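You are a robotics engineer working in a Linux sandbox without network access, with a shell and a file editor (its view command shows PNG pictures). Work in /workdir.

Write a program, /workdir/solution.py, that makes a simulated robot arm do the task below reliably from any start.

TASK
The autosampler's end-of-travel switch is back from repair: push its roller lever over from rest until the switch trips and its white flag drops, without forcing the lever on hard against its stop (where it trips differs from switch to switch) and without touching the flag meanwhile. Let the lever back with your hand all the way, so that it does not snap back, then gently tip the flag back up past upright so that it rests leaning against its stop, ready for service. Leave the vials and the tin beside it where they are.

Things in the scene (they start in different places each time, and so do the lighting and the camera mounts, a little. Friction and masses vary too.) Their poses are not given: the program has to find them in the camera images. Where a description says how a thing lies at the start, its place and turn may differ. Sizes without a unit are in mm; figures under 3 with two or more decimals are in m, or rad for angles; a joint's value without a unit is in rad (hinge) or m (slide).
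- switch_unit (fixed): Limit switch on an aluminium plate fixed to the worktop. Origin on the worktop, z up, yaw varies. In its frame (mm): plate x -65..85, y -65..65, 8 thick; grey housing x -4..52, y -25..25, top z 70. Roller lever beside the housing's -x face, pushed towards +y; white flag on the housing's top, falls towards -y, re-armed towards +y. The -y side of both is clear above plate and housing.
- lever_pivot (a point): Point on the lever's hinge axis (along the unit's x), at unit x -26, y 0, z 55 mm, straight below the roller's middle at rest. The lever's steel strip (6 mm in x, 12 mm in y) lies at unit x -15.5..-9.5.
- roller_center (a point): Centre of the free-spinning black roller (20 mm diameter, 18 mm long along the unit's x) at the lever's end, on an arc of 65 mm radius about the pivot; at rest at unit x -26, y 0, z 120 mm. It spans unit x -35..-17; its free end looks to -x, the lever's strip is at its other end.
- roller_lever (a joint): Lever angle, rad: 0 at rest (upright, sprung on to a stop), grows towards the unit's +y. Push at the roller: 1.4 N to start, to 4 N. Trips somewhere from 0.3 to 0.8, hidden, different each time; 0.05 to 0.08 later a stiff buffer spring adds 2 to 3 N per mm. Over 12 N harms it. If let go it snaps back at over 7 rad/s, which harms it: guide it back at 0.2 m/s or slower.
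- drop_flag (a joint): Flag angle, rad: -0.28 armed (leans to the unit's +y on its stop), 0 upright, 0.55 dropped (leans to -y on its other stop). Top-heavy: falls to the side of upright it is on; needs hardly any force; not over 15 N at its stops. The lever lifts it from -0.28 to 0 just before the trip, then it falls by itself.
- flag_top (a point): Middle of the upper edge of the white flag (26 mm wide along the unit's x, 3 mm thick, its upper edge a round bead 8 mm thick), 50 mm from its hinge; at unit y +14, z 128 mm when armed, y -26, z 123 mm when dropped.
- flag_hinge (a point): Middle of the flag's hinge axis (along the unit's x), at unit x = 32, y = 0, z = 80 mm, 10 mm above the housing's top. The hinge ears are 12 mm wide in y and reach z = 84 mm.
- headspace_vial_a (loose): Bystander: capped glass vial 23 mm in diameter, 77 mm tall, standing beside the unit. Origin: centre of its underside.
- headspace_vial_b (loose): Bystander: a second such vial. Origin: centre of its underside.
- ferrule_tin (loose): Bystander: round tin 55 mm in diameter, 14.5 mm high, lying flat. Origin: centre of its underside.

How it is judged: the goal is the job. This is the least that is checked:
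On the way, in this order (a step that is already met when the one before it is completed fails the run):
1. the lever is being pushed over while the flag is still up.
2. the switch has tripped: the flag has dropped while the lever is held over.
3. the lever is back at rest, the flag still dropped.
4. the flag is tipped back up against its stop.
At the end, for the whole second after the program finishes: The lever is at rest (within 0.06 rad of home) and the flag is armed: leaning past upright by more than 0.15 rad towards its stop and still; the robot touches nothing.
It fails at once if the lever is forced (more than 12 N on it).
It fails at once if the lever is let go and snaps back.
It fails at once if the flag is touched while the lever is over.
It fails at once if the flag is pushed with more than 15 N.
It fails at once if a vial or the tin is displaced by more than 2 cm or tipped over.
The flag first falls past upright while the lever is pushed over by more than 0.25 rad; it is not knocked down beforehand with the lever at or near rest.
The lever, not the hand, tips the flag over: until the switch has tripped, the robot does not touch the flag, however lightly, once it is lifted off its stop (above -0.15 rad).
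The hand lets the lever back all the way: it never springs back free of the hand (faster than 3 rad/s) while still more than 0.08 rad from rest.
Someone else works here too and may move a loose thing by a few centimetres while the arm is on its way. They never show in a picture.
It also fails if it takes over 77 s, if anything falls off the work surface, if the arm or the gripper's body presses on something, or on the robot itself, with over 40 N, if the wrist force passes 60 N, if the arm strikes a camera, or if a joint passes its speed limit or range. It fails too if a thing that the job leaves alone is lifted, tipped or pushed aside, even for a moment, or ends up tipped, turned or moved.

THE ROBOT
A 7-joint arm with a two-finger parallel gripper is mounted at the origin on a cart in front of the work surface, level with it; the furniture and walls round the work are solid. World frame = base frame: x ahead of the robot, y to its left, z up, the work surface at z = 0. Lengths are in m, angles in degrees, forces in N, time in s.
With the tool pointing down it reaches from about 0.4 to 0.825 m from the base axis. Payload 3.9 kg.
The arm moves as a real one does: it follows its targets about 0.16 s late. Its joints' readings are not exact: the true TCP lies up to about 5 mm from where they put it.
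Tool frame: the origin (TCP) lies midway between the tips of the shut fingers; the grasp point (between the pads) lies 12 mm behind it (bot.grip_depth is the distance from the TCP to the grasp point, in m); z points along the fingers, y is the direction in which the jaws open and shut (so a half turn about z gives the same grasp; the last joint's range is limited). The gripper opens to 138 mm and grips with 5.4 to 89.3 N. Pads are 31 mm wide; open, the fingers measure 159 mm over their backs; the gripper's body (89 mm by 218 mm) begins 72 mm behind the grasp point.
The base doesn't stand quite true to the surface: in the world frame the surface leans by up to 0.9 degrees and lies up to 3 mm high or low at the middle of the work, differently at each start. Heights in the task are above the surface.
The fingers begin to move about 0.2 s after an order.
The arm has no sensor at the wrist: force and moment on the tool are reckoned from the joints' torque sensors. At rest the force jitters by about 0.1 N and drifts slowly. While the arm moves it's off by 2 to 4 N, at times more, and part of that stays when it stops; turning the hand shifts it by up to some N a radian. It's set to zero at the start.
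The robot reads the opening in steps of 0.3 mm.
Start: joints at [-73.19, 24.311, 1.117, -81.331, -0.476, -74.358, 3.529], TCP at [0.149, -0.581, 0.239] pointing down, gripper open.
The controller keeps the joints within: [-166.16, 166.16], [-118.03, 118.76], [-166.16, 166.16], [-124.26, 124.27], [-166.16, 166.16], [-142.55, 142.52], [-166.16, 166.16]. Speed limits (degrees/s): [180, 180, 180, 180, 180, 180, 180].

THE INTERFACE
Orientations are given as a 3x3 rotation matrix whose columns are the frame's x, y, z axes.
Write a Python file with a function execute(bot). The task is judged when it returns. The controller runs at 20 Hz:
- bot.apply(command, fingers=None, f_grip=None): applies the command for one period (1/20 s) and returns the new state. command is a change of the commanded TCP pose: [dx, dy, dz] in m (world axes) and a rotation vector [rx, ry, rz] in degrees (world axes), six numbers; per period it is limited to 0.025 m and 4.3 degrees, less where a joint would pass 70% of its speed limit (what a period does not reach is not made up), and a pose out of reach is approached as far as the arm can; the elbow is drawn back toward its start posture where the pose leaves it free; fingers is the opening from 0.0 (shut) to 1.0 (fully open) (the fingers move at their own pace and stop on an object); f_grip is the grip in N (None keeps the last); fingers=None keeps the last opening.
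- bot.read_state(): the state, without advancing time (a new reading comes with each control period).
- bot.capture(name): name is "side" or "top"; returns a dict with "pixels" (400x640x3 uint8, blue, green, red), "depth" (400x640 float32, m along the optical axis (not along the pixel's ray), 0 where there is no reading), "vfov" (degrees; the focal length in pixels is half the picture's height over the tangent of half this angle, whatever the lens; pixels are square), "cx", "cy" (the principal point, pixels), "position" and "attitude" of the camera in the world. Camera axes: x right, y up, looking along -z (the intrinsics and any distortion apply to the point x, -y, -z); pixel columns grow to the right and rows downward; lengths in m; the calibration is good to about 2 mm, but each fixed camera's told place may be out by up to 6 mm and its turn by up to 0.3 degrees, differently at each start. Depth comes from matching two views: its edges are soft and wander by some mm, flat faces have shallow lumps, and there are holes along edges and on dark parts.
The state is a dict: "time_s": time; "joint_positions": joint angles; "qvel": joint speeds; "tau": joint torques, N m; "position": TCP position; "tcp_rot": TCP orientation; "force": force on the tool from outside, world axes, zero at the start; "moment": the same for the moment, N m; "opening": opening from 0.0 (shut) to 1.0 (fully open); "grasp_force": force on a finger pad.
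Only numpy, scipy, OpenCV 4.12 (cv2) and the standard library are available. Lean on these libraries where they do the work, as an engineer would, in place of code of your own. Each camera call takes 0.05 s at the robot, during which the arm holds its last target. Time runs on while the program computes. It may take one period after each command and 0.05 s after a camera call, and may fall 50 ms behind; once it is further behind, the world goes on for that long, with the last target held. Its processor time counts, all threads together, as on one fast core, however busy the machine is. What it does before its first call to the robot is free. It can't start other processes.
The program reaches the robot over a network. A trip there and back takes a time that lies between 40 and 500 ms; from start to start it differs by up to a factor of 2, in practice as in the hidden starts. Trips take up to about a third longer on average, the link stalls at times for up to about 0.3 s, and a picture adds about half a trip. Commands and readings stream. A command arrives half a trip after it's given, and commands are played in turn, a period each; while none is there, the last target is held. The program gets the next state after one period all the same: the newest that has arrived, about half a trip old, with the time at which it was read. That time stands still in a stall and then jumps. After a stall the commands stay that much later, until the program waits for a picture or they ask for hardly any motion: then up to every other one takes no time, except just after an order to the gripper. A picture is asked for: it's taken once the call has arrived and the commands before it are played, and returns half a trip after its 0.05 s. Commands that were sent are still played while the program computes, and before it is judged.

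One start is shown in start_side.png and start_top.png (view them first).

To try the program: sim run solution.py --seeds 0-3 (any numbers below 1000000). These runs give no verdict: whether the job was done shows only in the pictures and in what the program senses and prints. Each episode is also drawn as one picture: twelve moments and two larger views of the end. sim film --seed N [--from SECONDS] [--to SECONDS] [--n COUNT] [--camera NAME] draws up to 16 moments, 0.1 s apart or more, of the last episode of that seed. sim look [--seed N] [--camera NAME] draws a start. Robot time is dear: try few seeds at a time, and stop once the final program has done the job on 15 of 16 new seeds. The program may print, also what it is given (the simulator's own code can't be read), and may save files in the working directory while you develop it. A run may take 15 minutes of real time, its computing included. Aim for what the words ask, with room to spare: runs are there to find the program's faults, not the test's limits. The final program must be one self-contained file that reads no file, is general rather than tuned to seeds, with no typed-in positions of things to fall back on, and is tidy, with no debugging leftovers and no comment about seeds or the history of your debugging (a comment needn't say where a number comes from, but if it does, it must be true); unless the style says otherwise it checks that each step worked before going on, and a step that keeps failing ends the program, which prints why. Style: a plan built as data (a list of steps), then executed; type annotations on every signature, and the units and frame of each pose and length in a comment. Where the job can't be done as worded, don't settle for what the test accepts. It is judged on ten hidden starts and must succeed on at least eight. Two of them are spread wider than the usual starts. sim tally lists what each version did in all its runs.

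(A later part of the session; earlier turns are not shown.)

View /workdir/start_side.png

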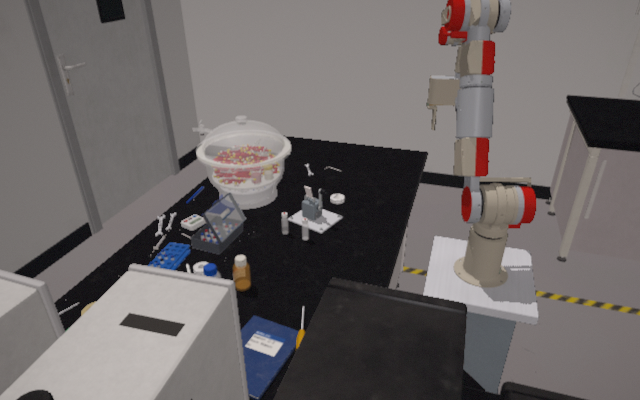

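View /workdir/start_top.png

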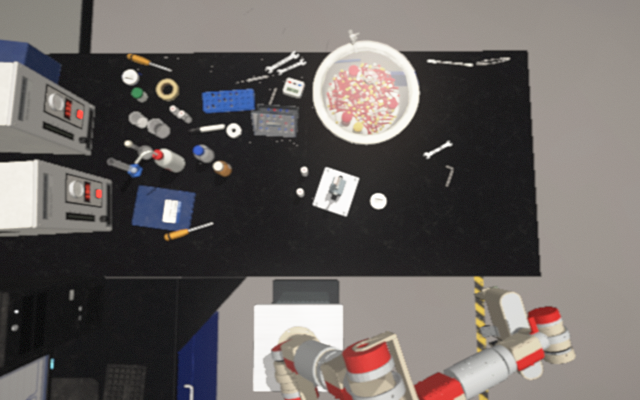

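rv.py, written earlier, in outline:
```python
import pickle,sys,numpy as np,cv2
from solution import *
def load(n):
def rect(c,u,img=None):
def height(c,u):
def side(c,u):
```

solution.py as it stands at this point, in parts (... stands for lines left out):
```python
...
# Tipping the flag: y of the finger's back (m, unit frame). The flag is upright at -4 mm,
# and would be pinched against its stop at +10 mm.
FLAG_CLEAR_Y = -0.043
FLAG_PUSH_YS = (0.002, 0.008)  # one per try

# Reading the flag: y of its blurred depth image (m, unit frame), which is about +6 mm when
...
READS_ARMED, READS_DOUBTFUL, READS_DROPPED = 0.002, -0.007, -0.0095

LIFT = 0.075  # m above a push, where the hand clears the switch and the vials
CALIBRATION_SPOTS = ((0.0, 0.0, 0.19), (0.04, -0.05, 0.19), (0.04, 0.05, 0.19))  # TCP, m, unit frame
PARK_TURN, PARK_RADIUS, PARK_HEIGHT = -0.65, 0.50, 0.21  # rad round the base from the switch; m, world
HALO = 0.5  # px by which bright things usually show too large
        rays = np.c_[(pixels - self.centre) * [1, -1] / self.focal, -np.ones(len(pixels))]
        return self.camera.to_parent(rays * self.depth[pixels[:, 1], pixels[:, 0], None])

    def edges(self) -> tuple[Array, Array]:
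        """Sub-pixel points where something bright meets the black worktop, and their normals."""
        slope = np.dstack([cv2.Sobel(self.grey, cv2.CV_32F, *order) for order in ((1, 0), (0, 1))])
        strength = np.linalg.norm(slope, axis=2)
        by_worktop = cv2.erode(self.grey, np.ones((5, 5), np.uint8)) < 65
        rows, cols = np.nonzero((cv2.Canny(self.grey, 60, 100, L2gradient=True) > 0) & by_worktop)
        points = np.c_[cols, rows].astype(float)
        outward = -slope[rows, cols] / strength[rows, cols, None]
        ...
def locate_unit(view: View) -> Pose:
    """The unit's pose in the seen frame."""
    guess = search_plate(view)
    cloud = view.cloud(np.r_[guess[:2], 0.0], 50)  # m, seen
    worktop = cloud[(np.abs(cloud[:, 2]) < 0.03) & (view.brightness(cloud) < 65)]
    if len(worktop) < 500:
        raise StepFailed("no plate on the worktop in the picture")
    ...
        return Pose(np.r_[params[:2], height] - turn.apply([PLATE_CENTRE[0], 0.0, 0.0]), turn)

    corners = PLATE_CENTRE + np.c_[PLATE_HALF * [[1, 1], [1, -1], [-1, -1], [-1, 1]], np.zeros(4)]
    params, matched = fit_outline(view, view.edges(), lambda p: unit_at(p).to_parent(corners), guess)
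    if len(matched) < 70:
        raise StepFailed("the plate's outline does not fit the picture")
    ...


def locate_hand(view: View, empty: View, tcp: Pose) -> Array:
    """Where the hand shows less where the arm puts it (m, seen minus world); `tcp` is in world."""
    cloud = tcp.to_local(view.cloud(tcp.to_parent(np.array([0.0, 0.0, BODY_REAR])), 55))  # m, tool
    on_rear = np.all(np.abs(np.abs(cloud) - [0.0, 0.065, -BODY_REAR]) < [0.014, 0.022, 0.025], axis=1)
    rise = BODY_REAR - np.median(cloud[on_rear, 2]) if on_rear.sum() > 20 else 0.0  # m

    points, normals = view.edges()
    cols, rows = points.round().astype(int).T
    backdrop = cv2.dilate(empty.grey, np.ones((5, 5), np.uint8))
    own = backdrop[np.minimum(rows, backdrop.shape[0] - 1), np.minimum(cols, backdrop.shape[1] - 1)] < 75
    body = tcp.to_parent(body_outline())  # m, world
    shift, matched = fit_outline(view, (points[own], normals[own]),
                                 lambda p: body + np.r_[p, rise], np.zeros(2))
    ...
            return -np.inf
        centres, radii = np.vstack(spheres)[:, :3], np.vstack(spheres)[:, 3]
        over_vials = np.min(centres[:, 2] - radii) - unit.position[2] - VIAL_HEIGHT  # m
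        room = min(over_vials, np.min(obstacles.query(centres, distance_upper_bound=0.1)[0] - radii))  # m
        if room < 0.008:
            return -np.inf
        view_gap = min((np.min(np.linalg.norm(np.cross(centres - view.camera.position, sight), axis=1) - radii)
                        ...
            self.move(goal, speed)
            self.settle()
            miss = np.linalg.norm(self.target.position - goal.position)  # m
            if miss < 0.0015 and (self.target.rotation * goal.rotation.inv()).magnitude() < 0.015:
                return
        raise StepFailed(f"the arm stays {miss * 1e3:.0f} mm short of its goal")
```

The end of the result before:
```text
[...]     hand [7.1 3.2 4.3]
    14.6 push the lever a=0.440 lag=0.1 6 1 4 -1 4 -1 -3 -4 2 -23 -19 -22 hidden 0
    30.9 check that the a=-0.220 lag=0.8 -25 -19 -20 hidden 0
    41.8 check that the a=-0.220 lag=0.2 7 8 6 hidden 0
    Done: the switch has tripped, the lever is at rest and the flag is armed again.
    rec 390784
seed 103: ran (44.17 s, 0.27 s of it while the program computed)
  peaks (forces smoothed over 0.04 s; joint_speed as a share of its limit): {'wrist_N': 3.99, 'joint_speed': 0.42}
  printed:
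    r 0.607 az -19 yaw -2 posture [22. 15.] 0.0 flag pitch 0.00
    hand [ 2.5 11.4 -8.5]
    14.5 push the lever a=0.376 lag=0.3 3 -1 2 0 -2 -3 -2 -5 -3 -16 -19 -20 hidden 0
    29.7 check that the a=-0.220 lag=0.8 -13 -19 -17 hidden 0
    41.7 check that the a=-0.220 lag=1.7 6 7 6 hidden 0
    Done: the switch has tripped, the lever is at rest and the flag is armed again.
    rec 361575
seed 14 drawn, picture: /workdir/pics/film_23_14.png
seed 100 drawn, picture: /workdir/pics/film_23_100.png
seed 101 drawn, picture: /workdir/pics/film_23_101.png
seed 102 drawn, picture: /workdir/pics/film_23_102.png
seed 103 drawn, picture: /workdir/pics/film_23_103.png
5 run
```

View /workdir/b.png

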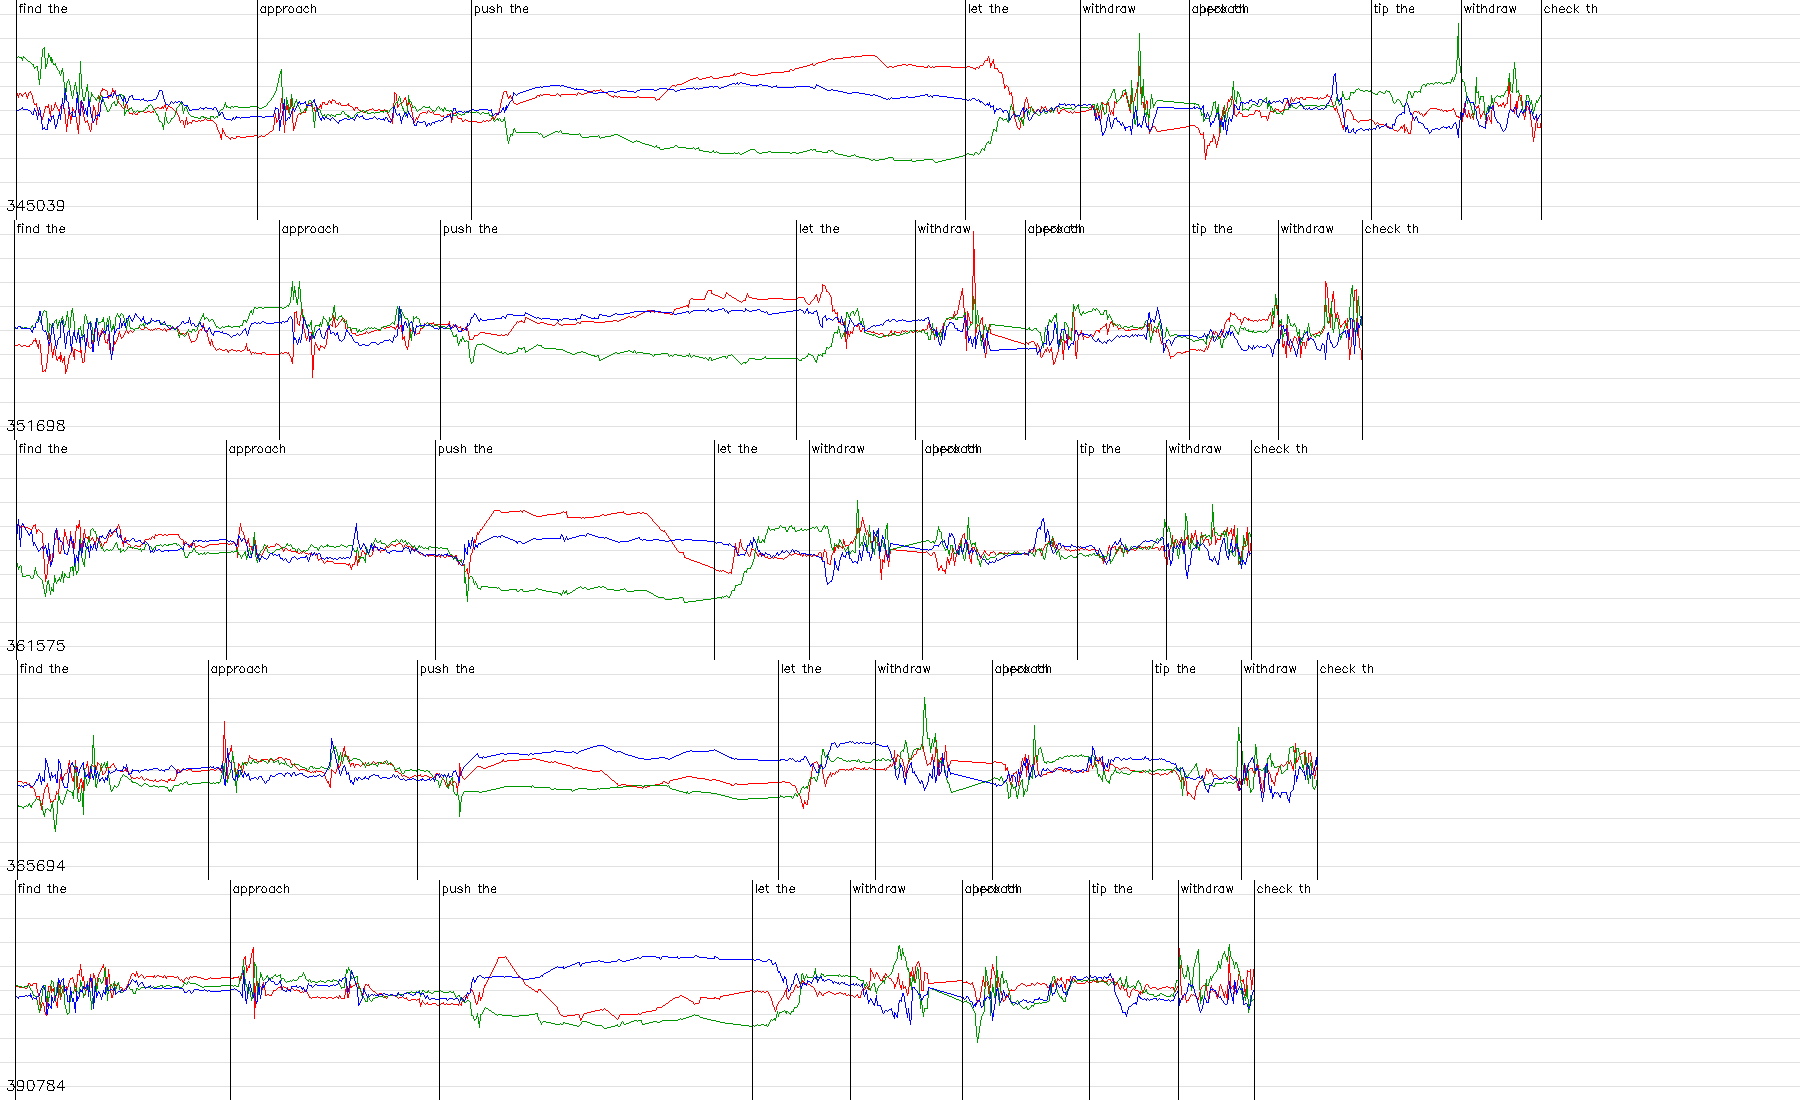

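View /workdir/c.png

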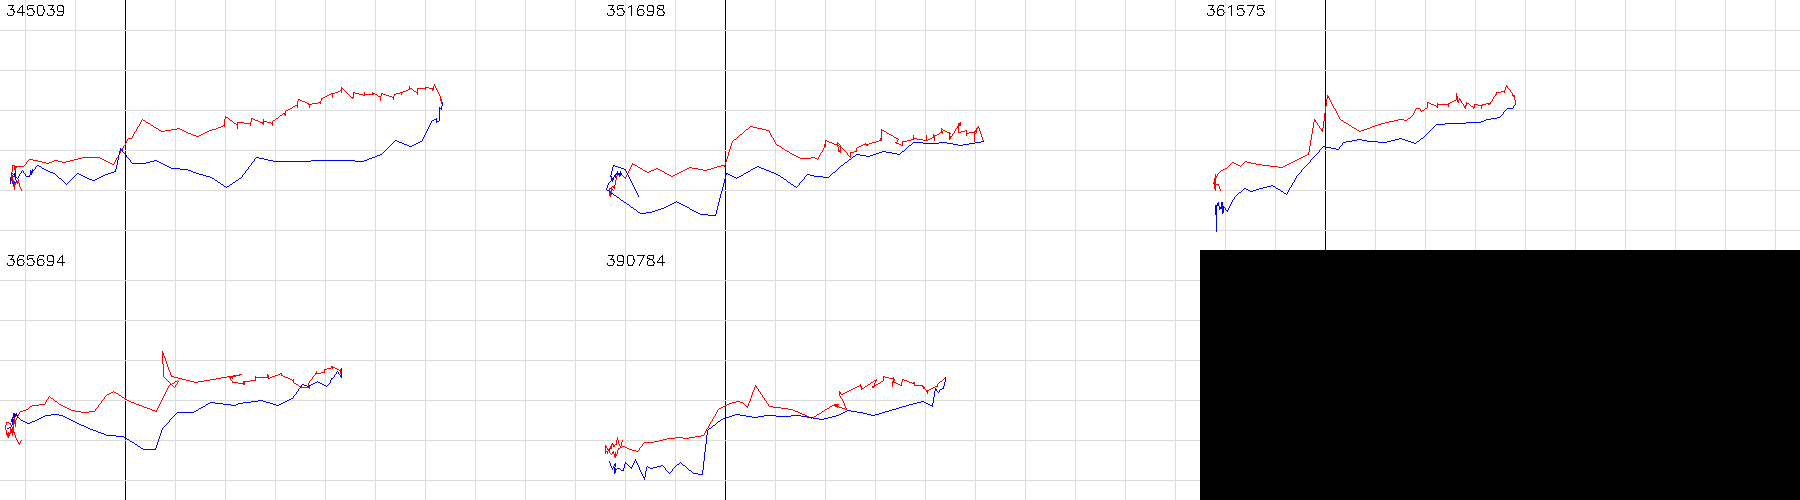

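```bash
cd /workdir; python3 - <<'E'
s=open('solution.py').read()
def rep(a,b):
    global s
    assert s.count(a)==1,a
    s=s.replace(a,b)
rep('''    def edges(self) -> tuple[Array, Array]:
        """Sub-pixel points where something bright meets the black worktop, and their normals."""''','''    def worktop_limit(self, around: Array) -> float:
        """The grey level below which the black worktop stays round a point (m, seen frame)."""
        patch = cv2.getRectSubPix(self.grey, (120, 120), tuple(self.project(around)))
        return float(np.percentile(patch, 35)) + 28

    def edges(self, worktop_limit: float) -> tuple[Array, Array]:
        """Sub-pixel points where something bright meets the black worktop, and their normals."""''')
rep("np.uint8)) < 65\n","np.uint8)) < worktop_limit\n")
rep("(view.brightness(cloud) < 65)]","(view.brightness(cloud) < dark)]")
rep("    cloud = view.cloud(np.r_[guess[:2], 0.0], 50)  # m, seen\n","    dark = view.worktop_limit(np.r_[guess[:2], 0.0])\n    cloud = view.cloud(np.r_[guess[:2], 0.0], 50)  # m, seen\n")
rep("fit_outline(view, view.edges(), lambda","fit_outline(view, view.edges(dark), lambda")
i=s.index("    points, normals = view.edges()"); j=s.index("    body = tcp.to_parent(body_outline())")
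s=s[:i]+'''    dark = empty.worktop_limit(tcp.position)
    points, normals = view.edges(dark)
    backdrop = cv2.dilate(empty.grey, np.ones((5, 5), np.uint8))
    own = map_coordinates(backdrop, points.T[::-1], order=0, mode="nearest") < dark + 10
'''+s[j:]
rep('''    """Where the hand shows less where the arm puts it (m, seen minus world); `tcp` is in world."""''','''    """The shift (m) from world to seen at the hand, whose `tcp` (world) points down.

    `empty` shows the scene without the arm, so that only the hand's own edges are used.
    """''')
rep('''        room = min(over_vials, np.min(obstacles.query(centres, distance_upper_bound=0.1)[0] - radii))  # m
''','''        descent = centres + np.linspace([0.0, 0.0, 0.0], [0.0, 0.0, LIFT], 3)[:, None]  # m, seen
        room = min(over_vials, np.min(obstacles.query(descent, distance_upper_bound=0.1)[0] - radii))  # m
''')
rep("FLAG_PUSH_YS = (0.002, 0.008)","FLAG_PUSH_YS = (0.003, 0.009)")
rep("(0.04, -0.05, 0.19), (0.04, 0.05, 0.19)","(-0.03, -0.06, 0.19), (-0.03, 0.06, 0.19)")
rep("if miss < 0.0015 and","if miss < 0.002 and")
open('solution.py','w').write(s)
E
cat > rob.py <<'E'
from rv import *
import glob,time
np.set_printoptions(precision=1,suppress=True,linewidth=200)
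for fn in sorted(glob.glob('rec/*.pkl')):
    D,C,us,u=load(fn[4:-4]); row=[]
    for gain,lift in((1,0),(.7,0),(1,25),(1,45)):
        f=lambda c:View(dict(c,pixels=np.clip(c['pixels']*gain*(1-lift/255)+lift,0,255).astype(np.uint8)))
        try:
            v0=f(C[0][1]); s=locate_unit(v0); c=C[1]
            sh=locate_hand(f(c[1]),v0,Pose(c[2]['position'],Rotation.from_matrix(c[2]['tcp_rot']))); row.append(str(u.to_local(s.position-sh)*1e3))
        except StepFailed as e: row.append(str(e))
    t=time.process_time(); p=choose_lever_posture(v0,s); print(*row,np.degrees([p.tilt,p.pitch]),p.opening,round(time.process_time()-t,2))
E
python3 rob.py; cat solution.py; rm pics/look*; for s in $(seq 200 223); do sim look --seed $s --camera top; done | sed 's/picture: //' > looks.txt
python3 -c "
import cv2,numpy as np
I=[cv2.imread(f.strip())[60:280,170:470].copy() for f in open('looks.txt')]
for k,i in enumerate(I): cv2.putText(i,str(200+k),(2,215),0,.6,(0,255,255))
cv2.imwrite('a.png',np.vstack([np.hstack(I[k:k+6]) for k in range(0,24,6)]))"
```

View /workdir/a.png

```text
[ 0. -0. -0.] [ 0. -0.  0.] [-0. -0. -0.] [-0.  0. -0.] [22. 15.] 0.0 0.12
[ 0.  0. -0.] [ 0. -0.  0.] [ 0.  0. -0.] [ 0.  0. -0.] [16. 25.] 1.0 0.16
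[ 0. -0. -0.] [-0.  0.  0.] [ 0.  0. -0.] [-0.  -0.1 -0. ] [22. 15.] 0.0 0.2
[ 6.9  3.  -0. ] [ 8.   2.9 -0. ] [ 8.1  2.8 -0. ] [ 7.9  2.9 -0. ] [22. 15.] 0.0 0.08
[-0.2 -0.1  0. ] [ 0.9 -1.5  0. ] [-0.3 -0.2  0. ] [-0.2 -0.1  0. ] [22. 10.] 0.0 0.1
"""Trip a roller-lever limit switch, let the lever back, and re-arm its drop flag.

The top camera finds the switch's plate and then the gripper, so that the errors of camera
and arm cancel. The back of the shut fingers walks the roller along its arc in small steps,
the hand leaning so that the camera can watch the flag, and stops once the flag has fallen.

Lengths are in m, angles in rad, forces in N and times in s, unless a comment says otherwise.
Frames:
  world  the base frame as the arm's joint readings give it
  seen   the base frame as the top camera gives it (up to about 15 mm from world)
  unit   the switch's frame: origin on the worktop, z up, the lever pushed towards +y
  tool   origin at the TCP, z along the fingers, y along the jaws' travel
"""
from __future__ import annotations

import itertools
from collections import Counter
from dataclasses import dataclass, field
from typing import Any, Callable, NamedTuple, Optional, Sequence

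import cv2
import numpy as np
from scipy.ndimage import map_coordinates
from scipy.optimize import least_squares
from scipy.spatial import ConvexHull, cKDTree
from scipy.spatial.distance import cdist
from scipy.spatial.transform import Rotation

Array = np.ndarray

# The switch (m, unit frame; joint angles in rad).
PLATE_CENTRE = np.array([0.010, 0.0, 0.008])  # middle of the top face
PLATE_HALF = np.array([0.075, 0.065])
PIVOT = np.array([-0.026, 0.0, 0.055])
LEVER_LENGTH = 0.065
ROLLER_RADIUS = 0.010
FLAG_HINGE = np.array([0.032, 0.0, 0.080])
FLAG_LENGTH = 0.050
FLAG_HALF_WIDTH = 0.013
BEAD_RADIUS = 0.004
FLAG_ARMED, FLAG_DROPPED = -0.28, 0.55
VIAL_HEIGHT = 0.077

# The hand (m, tool frame).
FULL_OPENING = 0.138
FINGER_BACK = 0.011  # |y| of the shut fingers' backs
BODY_RADIUS = 0.029  # the body is a slab with round ends...
BODY_END = 0.080  # ...whose centres lie at this |y|
BODY_FRONT, BODY_REAR = -0.103, -0.201  # z of its two faces
BODY_TAPER = 0.003  # by which the front face is smaller all round
WRIST_Z = -0.343
POINTING_DOWN = Rotation.from_euler("x", np.pi)  # tool in the unit frame

# The arm (m; height in the world frame).
SHOULDER_HEIGHT, UPPER_ARM, FOREARM = 0.234, 0.502, 0.406
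FOREARM_OFFSET = 0.041  # beside the hand's axis, along the wrist's hinge
WRIST_REACH = (0.447, 0.880)  # shoulder to wrist, short of the elbow's limits
PERIOD = 0.05  # s
TRAVEL_SPEED, NEAR_SPEED, FLAG_SPEED = 0.22, 0.07, 0.025  # m/s, mean
LEVER_SPEED = 0.35  # rad/s, mean
TURN_SPEED = 0.55  # rad/s, mean
GRIP_FORCE = 40.0  # N

# Pushing the lever.
LEVER_PUSH_X = -0.037  # m, unit frame: the finger covers the roller but misses the strip
TIP_OVERLAP = 0.015  # m that the fingertip reaches past the point of contact
LEVER_CLEAR = -0.22  # rad: the finger stands off the resting roller
LEVER_BEFORE_TRIP = 0.20  # rad
LEVER_GIVE_UP = 0.98  # rad
STEP_COARSE, STEP_FINE = 0.024, 0.016  # rad per look; fine once the flag is seen to rise

# Feeling the buffer. The arm yields to it, so the finger falls behind its command.
BUFFER_LAG_SEEN, BUFFER_LAG_UNSEEN = 0.004, 0.002  # m, with and without the flag in sight
BUFFER_LAG_GROWTH = 0.4  # share of the last two steps' travel that was lost
BUFFER_FORCE_RISE = 3.5  # N gained over the last two steps

# Tipping the flag: y of the finger's back (m, unit frame). The flag is upright at -4 mm,
# and would be pinched against its stop at +10 mm.
FLAG_CLEAR_Y = -0.043
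FLAG_PUSH_YS = (0.003, 0.009)  # one per try

# Reading the flag: y of its blurred depth image (m, unit frame), which is about +6 mm when
# armed, -4 mm when about to fall and -16 mm when dropped.
READS_ARMED, READS_DOUBTFUL, READS_DROPPED = 0.002, -0.007, -0.0095

LIFT = 0.075  # m above a push, where the hand clears the switch and the vials
CALIBRATION_SPOTS = ((0.0, 0.0, 0.19), (-0.03, -0.06, 0.19), (-0.03, 0.06, 0.19))  # TCP, m, unit frame
PARK_TURN, PARK_RADIUS, PARK_HEIGHT = -0.65, 0.50, 0.21  # rad round the base from the switch; m, world
HALO = 0.5  # px by which bright things usually show too large


class StepFailed(Exception):
    """A step did not have the effect it should have had."""

    def __init__(self, reason: str, repeatable: bool = True) -> None:
        super().__init__(reason)
        self.repeatable = repeatable  # whether another try is safe and could help


@dataclass(frozen=True)
class Pose:
    """A frame within a parent frame."""

    position: Array  # m, parent frame
    rotation: Rotation  # own axes to the parent's

    def to_parent(self, points: Array) -> Array:
        return points @ self.rotation.as_matrix().T + self.position

    def to_local(self, points: Array) -> Array:
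        return (points - self.position) @ self.rotation.as_matrix()

    def compose(self, child: Pose) -> Pose:
        return Pose(self.to_parent(child.position), self.rotation * child.rotation)

    def shifted(self, offset: Sequence[float]) -> Pose:
        """This pose moved by `offset` (m, parent frame)."""
        return Pose(self.position + offset, self.rotation)


# --------------------------------------------------------------------------- geometry

def roller_centre(angle: float) -> Array:
    """The roller's centre (m, unit frame) at a lever angle."""
    return PIVOT + LEVER_LENGTH * np.array([0.0, np.sin(angle), np.cos(angle)])


def flag_top(angle: float) -> Array:
    """The middle of the flag's bead (m, unit frame) at a flag angle."""
    return FLAG_HINGE + FLAG_LENGTH * np.array([0.0, -np.sin(angle), np.cos(angle)])


@dataclass(frozen=True)
class Posture:
    """How the hand is held while the back of its leading finger pushes towards the unit's +y."""

    tilt: float = 0.0  # rad, the wrist leaning to the unit's +y
    pitch: float = 0.0  # rad, the wrist leaning to the unit's -x
    opening: float = 0.0  # share of the full opening

    def touching(self, centre: Array, radius: float) -> Pose:
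        """TCP pose (unit frame) with the finger on a round part's -y side (m, unit frame)."""
        lean = Rotation.from_euler("yx", [-self.pitch, -self.tilt]) * POINTING_DOWN
        back = FINGER_BACK + self.opening * FULL_OPENING / 2  # m
        return Pose(centre + lean.apply([0.0, radius + back, TIP_OVERLAP]), lean)

    def at_lever(self, angle: float) -> Pose:
        """TCP pose (unit frame) that holds the lever at `angle`."""
        return self.touching(np.r_[LEVER_PUSH_X, roller_centre(angle)[1:]], ROLLER_RADIUS)

    def at_flag(self, back_y: float) -> Pose:
        """TCP pose (unit frame) level with the bead, the finger's back at `back_y` (m, unit frame)."""
        return self.touching(np.array([FLAG_HINGE[0], back_y, flag_top(FLAG_DROPPED)[2]]), 0.0)


def body_outline() -> Array:
    """Points round both faces of the gripper's body (m, tool frame)."""
    turn = np.linspace(0.0, np.pi, 13)
    return np.array([[side * radius * np.cos(a), side * (BODY_END + radius * np.sin(a)), z]
                     for radius, z in ((BODY_RADIUS - BODY_TAPER, BODY_FRONT), (BODY_RADIUS, BODY_REAR))
                     for side in (-1, 1) for a in turn])


def robot_spheres(tcp: Pose, opening: float) -> Optional[Array]:
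    """Rows of centre (m, base frame, as `tcp`) and radius (m) round hand and forearm, if in reach."""
    wrist = tcp.to_parent(np.array([0.0, 0.0, WRIST_Z]))
    shoulder = np.array([0.0, 0.0, SHOULDER_HEIGHT])
    span = np.linalg.norm(wrist - shoulder)
    if not WRIST_REACH[0] < span < WRIST_REACH[1]:
        return None
    along = (wrist - shoulder) / span
    up = np.array([0.0, 0.0, 1.0]) - along[2] * along
    ahead = (UPPER_ARM**2 - FOREARM**2 + span**2) / (2 * span)
    elbow = shoulder + ahead * along + np.sqrt((UPPER_ARM**2 - ahead**2) / (up @ up)) * up
    hinge = np.cross(wrist - elbow, tcp.position - wrist)
    hinge /= np.linalg.norm(hinge)

    body = np.array([[0.0, y, z] for y in np.linspace(-BODY_END, BODY_END, 7)
                     for z in np.linspace(BODY_FRONT - 0.015, BODY_REAR + 0.015, 4)])
    trailing_finger = np.array([[0.0, opening * FULL_OPENING / 2, -0.05]])
    parts = ((tcp.to_parent(body), BODY_RADIUS),
             (tcp.to_parent(trailing_finger), 0.018),
             (np.linspace(wrist, wrist + 0.07 * hinge, 3), 0.043),
             (np.linspace(wrist, elbow, 9) + FOREARM_OFFSET * hinge, np.linspace(0.035, 0.075, 9)))
    return np.vstack([np.c_[centres, np.broadcast_to(radii, len(centres))] for centres, radii in parts])


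# --------------------------------------------------------------------------- vision

class View:
    """One picture of the top camera."""

    def __init__(self, shot: dict[str, Any]) -> None:
        self.grey = cv2.cvtColor(shot["pixels"], cv2.COLOR_BGR2GRAY)
        self.depth = shot["depth"]  # m along the optical axis
        self.camera = Pose(np.asarray(shot["position"]), Rotation.from_matrix(shot["attitude"]))  # seen
        self.focal = self.grey.shape[0] / 2 / np.tan(np.radians(shot["vfov"]) / 2)  # px
        self.centre = np.array([shot["cx"], shot["cy"]])  # px

    def project(self, points: Array) -> Array:
        """Pixels (column, row) of points (m, seen frame)."""
        local = self.camera.to_local(points)
        return self.centre + self.focal * local[..., :2] * [1, -1] / -local[..., 2:]

    def brightness(self, points: Array) -> Array:
        """Grey levels at which points (m, seen frame) show."""
        pixels = np.moveaxis(self.project(points), -1, 0)
        return map_coordinates(self.grey, pixels[::-1], float, order=1)

    def cloud(self, around: Array, reach: int) -> Array:
        """Measured points (m, seen frame) within `reach` pixels of a point (m, seen frame)."""
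        middle = self.project(around).round().astype(int)
        left, top = np.maximum(middle - reach, 0)
        rows, cols = np.nonzero(self.depth[top:middle[1] + reach + 1, left:middle[0] + reach + 1])
        pixels = np.c_[cols + left, rows + top]
        rays = np.c_[(pixels - self.centre) * [1, -1] / self.focal, -np.ones(len(pixels))]
        return self.camera.to_parent(rays * self.depth[pixels[:, 1], pixels[:, 0], None])

    def worktop_limit(self, around: Array) -> float:
        """The grey level below which the black worktop stays round a point (m, seen frame)."""
        patch = cv2.getRectSubPix(self.grey, (120, 120), tuple(self.project(around)))
        return float(np.percentile(patch, 35)) + 28

    def edges(self, worktop_limit: float) -> tuple[Array, Array]:
        """Sub-pixel points where something bright meets the black worktop, and their normals."""
        slope = np.dstack([cv2.Sobel(self.grey, cv2.CV_32F, *order) for order in ((1, 0), (0, 1))])
        strength = np.linalg.norm(slope, axis=2)
        by_worktop = cv2.erode(self.grey, np.ones((5, 5), np.uint8)) < worktop_limit
        rows, cols = np.nonzero((cv2.Canny(self.grey, 60, 100, L2gradient=True) > 0) & by_worktop)
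        points = np.c_[cols, rows].astype(float)
        outward = -slope[rows, cols] / strength[rows, cols, None]
        before, on, after = (map_coordinates(strength, (points + side * outward).T[::-1], order=1)
                             for side in (-1, 0, 1))
        peak = 0.5 * (after - before) / np.maximum(2 * on - before - after, 1.0)
        return points + np.clip(peak, -1, 1)[:, None] * outward, outward


def fit_outline(view: View, edges: tuple[Array, Array], model: Callable[[Array], Array],
                guess: Array) -> tuple[Array, Array]:
    """Fit a convex shape's outline to edges; `model` maps parameters to points (m, seen frame).

    Bright things show a little too large, so the width of that halo is fitted as well.
    Returns the parameters, and the normals of the edge points that lie on the fitted outline.
    """
    def against_outline(params: Array, points: Array) -> tuple[Array, Array]:
        sides = ConvexHull(view.project(model(params[:-1]))).equations
        distances = points @ sides[:, :2].T + sides[:, 2] - params[-1]  # px
        return distances.max(axis=1), sides[distances.argmax(axis=1), :2]

    points, normals = edges
    params = np.r_[guess, HALO]
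    for gate in (7.0, 2.5, 1.5):  # px
        distance, outward = against_outline(params, points)
        near = (np.abs(distance) < gate) & (np.sum(outward * normals, axis=1) > 0.9)
        if near.sum() < 20:
            return params[:-1], normals[:0]
        params = least_squares(lambda p: np.r_[against_outline(p, points[near])[0], 2 * (p[-1] - HALO)],
                               params, loss="cauchy", f_scale=gate / 2, x_scale="jac").x
    return params[:-1], normals[near]


def search_plate(view: View) -> Array:
    """Centre x, y (m, seen frame) and yaw (modulo pi) of the best plate-sized bright patch."""
    cell = 0.005  # m
    reachable = np.stack(np.meshgrid(np.arange(0.22, 0.92, cell), np.arange(-0.62, 0.62, cell),
                                     PLATE_CENTRE[2], indexing="ij"), axis=-1)[:, :, 0]  # m, seen
    bright = np.clip((view.brightness(reachable) - 60) / 110, 0, 1).astype(np.float32)
    offsets = np.moveaxis(np.mgrid[-25:26, -25:26], 0, -1) * cell  # m
    best_score, best = -np.inf, np.zeros(3)
    for yaw in np.radians(np.arange(-90, 90, 5)):
        turn = Rotation.from_euler("z", yaw).as_matrix()[:2, :2]
        outside = (np.abs(offsets @ turn) - PLATE_HALF).max(axis=-1)  # m
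        rim, surround = (outside < 0) & (outside > -0.025), (outside > 0.003) & (outside < 0.018)
        score = cv2.filter2D(bright, -1, rim / rim.sum() - surround / surround.sum())
        if score.max() > best_score:
            cell_index = np.unravel_index(score.argmax(), score.shape)
            best_score, best = score.max(), np.r_[reachable[cell_index][:2], yaw]
    return best


def locate_unit(view: View) -> Pose:
    """The unit's pose in the seen frame."""
    guess = search_plate(view)
    dark = view.worktop_limit(np.r_[guess[:2], 0.0])
    cloud = view.cloud(np.r_[guess[:2], 0.0], 50)  # m, seen
    worktop = cloud[(np.abs(cloud[:, 2]) < 0.03) & (view.brightness(cloud) < dark)]
    if len(worktop) < 500:
        raise StepFailed("no plate on the worktop in the picture")
    height = np.median(worktop[:, 2])  # m, seen

    def unit_at(params: Array) -> Pose:
        turn = Rotation.from_euler("z", params[2])
        return Pose(np.r_[params[:2], height] - turn.apply([PLATE_CENTRE[0], 0.0, 0.0]), turn)

    corners = PLATE_CENTRE + np.c_[PLATE_HALF * [[1, 1], [1, -1], [-1, -1], [-1, 1]], np.zeros(4)]
    params, matched = fit_outline(view, view.edges(dark), lambda p: unit_at(p).to_parent(corners), guess)
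    if len(matched) < 70:
        raise StepFailed("the plate's outline does not fit the picture")
< truncated lines 304-348 >
...FLAG_DROPPED, 6)])))
    overhead = view.project(unit.to_parent(cloud[cloud[:, 2] > 0.17]))  # px, parts of the robot
    if np.any(cdist(overhead, sweep) < 6):
        return None
    x, y, z = cloud.T
    flag = (np.abs(x - FLAG_HINGE[0]) < FLAG_HALF_WIDTH + 0.003) & (np.abs(y) < 0.045) & (z > 0.08) & (z < 0.145)
    if flag.sum() < 8:
        return None
    return float(np.average(y[flag], weights=z[flag] - 0.08))


# --------------------------------------------------------------------------- choice of posture

def choose_posture(view: View, unit: Pose, options: Sequence[Posture],
                   push: Callable[[Posture], list[Pose]], watched: Sequence[Array]) -> Posture:
    """The best of `options` (the first is preferred) for the TCP poses of a `push` (unit frame).

    It must be in reach and clear the surroundings, and should leave the camera's view of the
    `watched` points (m, unit frame) open. `unit` is in the seen frame.
    """
    cloud = view.cloud(unit.position, 110)  # m, seen
    beside = np.abs(unit.to_local(cloud) - PLATE_CENTRE)[:, :2] > PLATE_HALF
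    obstacles = cKDTree(cloud[beside.any(axis=1) & (cloud[:, 2] > 0.05) & (cloud[:, 0] > 0.35)])
    sights = [unit.to_parent(point) - view.camera.position for point in watched]
    sights = [sight / np.linalg.norm(sight) for sight in sights]

    def merit(posture: Posture) -> float:
        spheres = [robot_spheres(unit.compose(pose), posture.opening) for pose in push(posture)]
        if any(sphere is None for sphere in spheres):
            return -np.inf
        centres, radii = np.vstack(spheres)[:, :3], np.vstack(spheres)[:, 3]
        over_vials = np.min(centres[:, 2] - radii) - unit.position[2] - VIAL_HEIGHT  # m
        descent = centres + np.linspace([0.0, 0.0, 0.0], [0.0, 0.0, LIFT], 3)[:, None]  # m, seen
        room = min(over_vials, np.min(obstacles.query(descent, distance_upper_bound=0.1)[0] - radii))  # m
        if room < 0.008:
            return -np.inf
        view_gap = min((np.min(np.linalg.norm(np.cross(centres - view.camera.position, sight), axis=1) - radii)
                        for sight in sights), default=0.0)  # m
        oddness = abs(posture.tilt - options[0].tilt) + posture.pitch + 0.2 * posture.opening
        return 3 * min(room, 0.025) + min(view_gap, 0.035) - 0.02 * oddness

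    merits = [merit(posture) for posture in options]
    if max(merits) == -np.inf:
        raise StepFailed("no posture reaches the switch with room to spare")
    return options[int(np.argmax(merits))]


def choose_lever_posture(view: View, unit: Pose) -> Posture:
    tilts, pitches = np.radians([22, 28, 34, 16, 10, 5, 0, -5, -10]), np.radians([0, 5, 10, 15, 20, 25])
    options = [Posture(*values) for values in itertools.product(tilts, pitches, (0.0, 1.0))]
    watched = [flag_top(angle) + [dx, 0.0, 0.0] for angle in (FLAG_ARMED, FLAG_DROPPED) for dx in (-0.008, 0.008)]
    return choose_posture(view, unit, options, lambda p: [p.at_lever(a) for a in (LEVER_CLEAR, 0.3, 0.85)], watched)


def choose_flag_posture(view: View, unit: Pose) -> Posture:
    options = [Posture(pitch=pitch) for pitch in np.radians([0, 5, 10, 15, 20])]
    return choose_posture(view, unit, options, lambda p: [p.at_flag(y) for y in (FLAG_CLEAR_Y, FLAG_PUSH_YS[-1])], [])


# --------------------------------------------------------------------------- motion

class Arm:
    """Smooth moves on top of the robot's interface."""

    def __init__(self, bot: Any) -> None:
        self.bot = bot
        self.opening = 0.0  # share of the full opening
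        self.state = bot.read_state()
        self.target = self.measured()  # commanded TCP, world

    def measured(self) -> Pose:
        """The TCP's pose (world) in the newest state."""
        return Pose(np.array(self.state["position"]), Rotation.from_matrix(self.state["tcp_rot"]))

    def command(self, pose: Pose) -> None:
        """Command a TCP pose (world) for one period."""
        turn = (pose.rotation * self.target.rotation.inv()).as_rotvec(degrees=True)
        self.state = self.bot.apply(np.r_[pose.position - self.target.position, turn],
                                    fingers=self.opening, f_grip=GRIP_FORCE)
        self.target = pose

    def hold(self, duration: float) -> None:
        for _ in range(round(duration / PERIOD)):
            self.command(self.target)

    def follow(self, path: Callable[[float], Pose], duration: float) -> None:
        """Run along `path` (0..1 to TCP poses in world), starting and ending gently."""
        periods = max(2, round(duration / PERIOD))
        for share in np.arange(1, periods + 1) / periods:
            self.command(path(share**3 * (10 - 15 * share + 6 * share**2)))

    def move(self, goal: Pose, speed: float) -> None:
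        """Go to a TCP pose (world) at a mean `speed` (m/s), sweeping round the base."""
        start = self.target
        ends = np.array([[np.hypot(x, y), np.arctan2(y, x), z] for x, y, z in (start.position, goal.position)])
        turn = (goal.rotation * start.rotation.inv()).as_rotvec()

        def path(share: float) -> Pose:
            radius, bearing, z = ends[0] + share * (ends[1] - ends[0])
            return Pose(np.array([radius * np.cos(bearing), radius * np.sin(bearing), z]),
                        Rotation.from_rotvec(share * turn) * start.rotation)

        distance = np.linalg.norm(goal.position - start.position)  # m
        self.follow(path, max(0.5, distance / speed, np.linalg.norm(turn) / TURN_SPEED))

    def look(self) -> View:
        """A picture, taken once all commands so far have been played."""
        view = View(self.bot.capture("top"))
        self.state = self.bot.read_state()
        return view

    def settle(self) -> None:
        """Wait until the arm stands still, and take where it stands as the target."""
        anchor = self.state
        self.hold(0.5)
        for _ in range(80):
            self.hold(PERIOD)
            if np.linalg.norm(self.state["position"] - anchor["position"]) > 0.0003:
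                anchor = self.state
            elif self.state["time_s"] - anchor["time_s"] > 0.25:
                self.target = self.measured()
                return
        raise StepFailed("the arm does not come to rest")

    def reach(self, goal: Pose, speed: float) -> None:
        """Move to a TCP pose (world) and make sure of having arrived."""
        for _ in range(3):
            self.move(goal, speed)
            self.settle()
            miss = np.linalg.norm(self.target.position - goal.position)  # m
            if miss < 0.002 and (self.target.rotation * goal.rotation.inv()).magnitude() < 0.015:
                return
        raise StepFailed(f"the arm stays {miss * 1e3:.0f} mm short of its goal")


# --------------------------------------------------------------------------- the steps

@dataclass
class Job:
    """What the steps find out and hand on."""

    arm: Arm
    first_view: View = field(init=False)  # taken with the arm out of the way
    unit_seen: Pose = field(init=False)  # seen frame
    unit: Pose = field(init=False)  # world frame
    lever_posture: Posture = field(init=False)
    flag_posture: Posture = field(init=False)
    lever_angle: float = LEVER_CLEAR  # rad at which the finger stands
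    lever_known_short: float = LEVER_BEFORE_TRIP  # rad up to which the switch does not trip
    calibration_spots: list[tuple[float, ...]] = field(default_factory=lambda: list(CALIBRATION_SPOTS))
    flag_pushes: list[float] = field(default_factory=lambda: list(FLAG_PUSH_YS))


class Push(NamedTuple):
    """What one step of the lever felt like, normal to the finger's back."""

    angle: float  # rad, commanded
    lag: float  # m by which the finger is short of its command
    force: float  # N, with an unknown offset


def swing_lever(job: Job, angle: float, duration: float) -> None:
    """Take the finger along the roller's arc to the lever angle `angle`."""
    start, job.lever_angle = job.lever_angle, angle
    job.arm.follow(lambda share: job.unit.compose(job.lever_posture.at_lever(start + share * (angle - start))),
                   duration)


def descend_to(arm: Arm, ready: Pose) -> None:
    """Come down from above on to a TCP pose (world)."""
    arm.reach(ready.shifted([0.0, 0.0, LIFT]), TRAVEL_SPEED)
    arm.reach(ready, NEAR_SPEED)


def withdraw(job: Job) -> None:
    """Lift the hand and park it where the camera sees the whole switch."""
    job.arm.move(job.arm.target.shifted([0.0, 0.0, LIFT]), NEAR_SPEED)
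    job.arm.opening = 0.0
    bearing = np.arctan2(job.unit.position[1], job.unit.position[0]) + PARK_TURN
    position = np.array([PARK_RADIUS * np.cos(bearing), PARK_RADIUS * np.sin(bearing), PARK_HEIGHT])  # m, world
    job.arm.move(Pose(position, job.unit.rotation * POINTING_DOWN), TRAVEL_SPEED)
    job.arm.hold(0.2)


def typical_offset(offsets: Sequence[Optional[float]]) -> Optional[float]:
    """The median of flag readings (m, unit frame), or None if most show no flag."""
    shown = [offset for offset in offsets if offset is not None]
    return float(np.median(shown)) if 2 * len(shown) > len(offsets) else None


def flag_is_dropped(job: Job) -> bool:
    """With the hand parked: which of its stops the flag lies on. The lever must be at rest."""
    views = [job.arm.look() for _ in range(3)]
    offset = typical_offset([flag_offset(view, job.unit_seen) for view in views])
    if offset is None:
        raise StepFailed("the flag cannot be seen", repeatable=False)
    if not any(lever_at_rest(view, job.unit_seen) for view in views):
        raise StepFailed("the lever is not at rest", repeatable=False)
    return offset < READS_DOUBTFUL


def find_switch(job: Job) -> None:
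    job.first_view = job.arm.look()
    job.unit_seen = locate_unit(job.first_view)
    job.lever_posture = choose_lever_posture(job.first_view, job.unit_seen)
    job.flag_posture = choose_flag_posture(job.first_view, job.unit_seen)


def calibrate_hand(job: Job) -> None:
    spot = Pose(np.array(job.calibration_spots.pop(0)), POINTING_DOWN)  # unit frame
    job.arm.reach(job.unit_seen.compose(spot), TRAVEL_SPEED)
    job.unit = job.unit_seen.shifted(-locate_hand(job.arm.look(), job.first_view, job.arm.measured()))


def approach_roller(job: Job) -> None:
    job.arm.opening = job.lever_posture.opening
    descend_to(job.arm, job.unit.compose(job.lever_posture.at_lever(LEVER_CLEAR)))
    if abs(job.arm.state["opening"] - job.arm.opening) > 0.02:
        raise StepFailed("the fingers are not where they were ordered")


def buffer_is_met(pushes: Sequence[Push], lag_limit: float) -> bool:
    """Whether the latest steps have run into something stiff; `lag_limit` is in m."""
    before, now = pushes[-3:][0], pushes[-1]
    travel = (now.angle - before.angle) * LEVER_LENGTH  # m
    stalled = now.lag > lag_limit and now.lag - before.lag > BUFFER_LAG_GROWTH * travel
    return stalled or now.force - before.force > BUFFER_FORCE_RISE


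def push_until_tripped(job: Job) -> None:
    """Step the lever over until the flag is seen to drop or, failing that, the buffer is felt."""
    arm = job.arm
    swing_lever(job, job.lever_known_short, (job.lever_known_short - job.lever_angle) / LEVER_SPEED)
    arm.hold(0.4)
    forward = arm.target.rotation.apply([0.0, -1.0, 0.0])  # world, out of the finger's back
    pushes: list[Push] = []
    while job.lever_angle < LEVER_GIVE_UP:
        offset = flag_offset(arm.look(), job.unit_seen)
        if offset is not None and offset < READS_DOUBTFUL:
            offset = typical_offset([offset] + [flag_offset(arm.look(), job.unit_seen) for _ in range(2)])
            if offset is not None and offset < READS_DROPPED:
                return
        pushes.append(Push(job.lever_angle, (arm.target.position - arm.state["position"]) @ forward,
                           -arm.state["force"] @ forward))
        if buffer_is_met(pushes, BUFFER_LAG_UNSEEN if offset is None else BUFFER_LAG_SEEN):
            print("The lever has met its buffer before the flag was seen to drop.")
            return
        rising = offset is not None and offset < READS_ARMED
        swing_lever(job, job.lever_angle + (STEP_FINE if rising else STEP_COARSE), 0.1)
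        arm.hold(0.2)
    raise StepFailed("the switch has not tripped within the lever's travel", repeatable=False)


def let_lever_back(job: Job) -> None:
    job.lever_known_short = max(LEVER_BEFORE_TRIP, job.lever_angle - 2 * STEP_COARSE)
    swing_lever(job, LEVER_CLEAR, (job.lever_angle - LEVER_CLEAR) / LEVER_SPEED)
    job.arm.reach(job.arm.target, NEAR_SPEED)


def check_tripped(job: Job) -> None:
    if not flag_is_dropped(job):
        raise StepFailed("the flag is still up")


def approach_flag(job: Job) -> None:
    descend_to(job.arm, job.unit.compose(job.flag_posture.at_flag(FLAG_CLEAR_Y)))


def tip_flag(job: Job) -> None:
    """Lift the flag just past upright, from where it falls on to its stop, and back off."""
    back_y = job.flag_pushes.pop(0)  # m, unit frame
    job.arm.move(job.unit.compose(job.flag_posture.at_flag(back_y)), FLAG_SPEED)
    job.arm.hold(0.5)
    job.arm.move(job.unit.compose(job.flag_posture.at_flag(FLAG_CLEAR_Y)), NEAR_SPEED)


def check_armed(job: Job) -> None:
    if flag_is_dropped(job):
        raise StepFailed("the flag has fallen back")


# --------------------------------------------------------------------------- the plan

@dataclass(frozen=True)
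class Step:
    name: str
    action: Callable[[Job], None]
    tries: int = 1
    back: int = 0  # how many steps before this one to repeat with it after a failure


PLAN = [
    Step("find the switch", find_switch, tries=3),
    Step("find the hand in the picture", calibrate_hand, tries=len(CALIBRATION_SPOTS)),
    Step("approach the roller", approach_roller),
    Step("push the lever until the switch trips", push_until_tripped),
    Step("let the lever back", let_lever_back),
    Step("withdraw from the lever", withdraw),
    Step("check that the flag has dropped", check_tripped, tries=2, back=4),
    Step("approach the flag", approach_flag),
    Step("tip the flag up", tip_flag),
    Step("withdraw from the flag", withdraw),
    Step("check that the flag is armed", check_armed, tries=len(FLAG_PUSH_YS), back=3),
]


def execute(bot: Any) -> None:
    job = Job(Arm(bot))
    failures: Counter[str] = Counter()
    index = 0
    while index < len(PLAN):
        step = PLAN[index]
        try:
            step.action(job)
            index += 1
        except StepFailed as failure:
            failures[step.name] += 1
            print(f"Step '{step.name}' failed: {failure}.")
            if not failure.repeatable or failures[step.name] >= step.tries:
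                if job.lever_angle > LEVER_CLEAR:
                    let_lever_back(job)
                print("Giving up.")
                return
            index -= step.back
    print("Done: the switch has tripped, the lever is at rest and the flag is armed again.")
```

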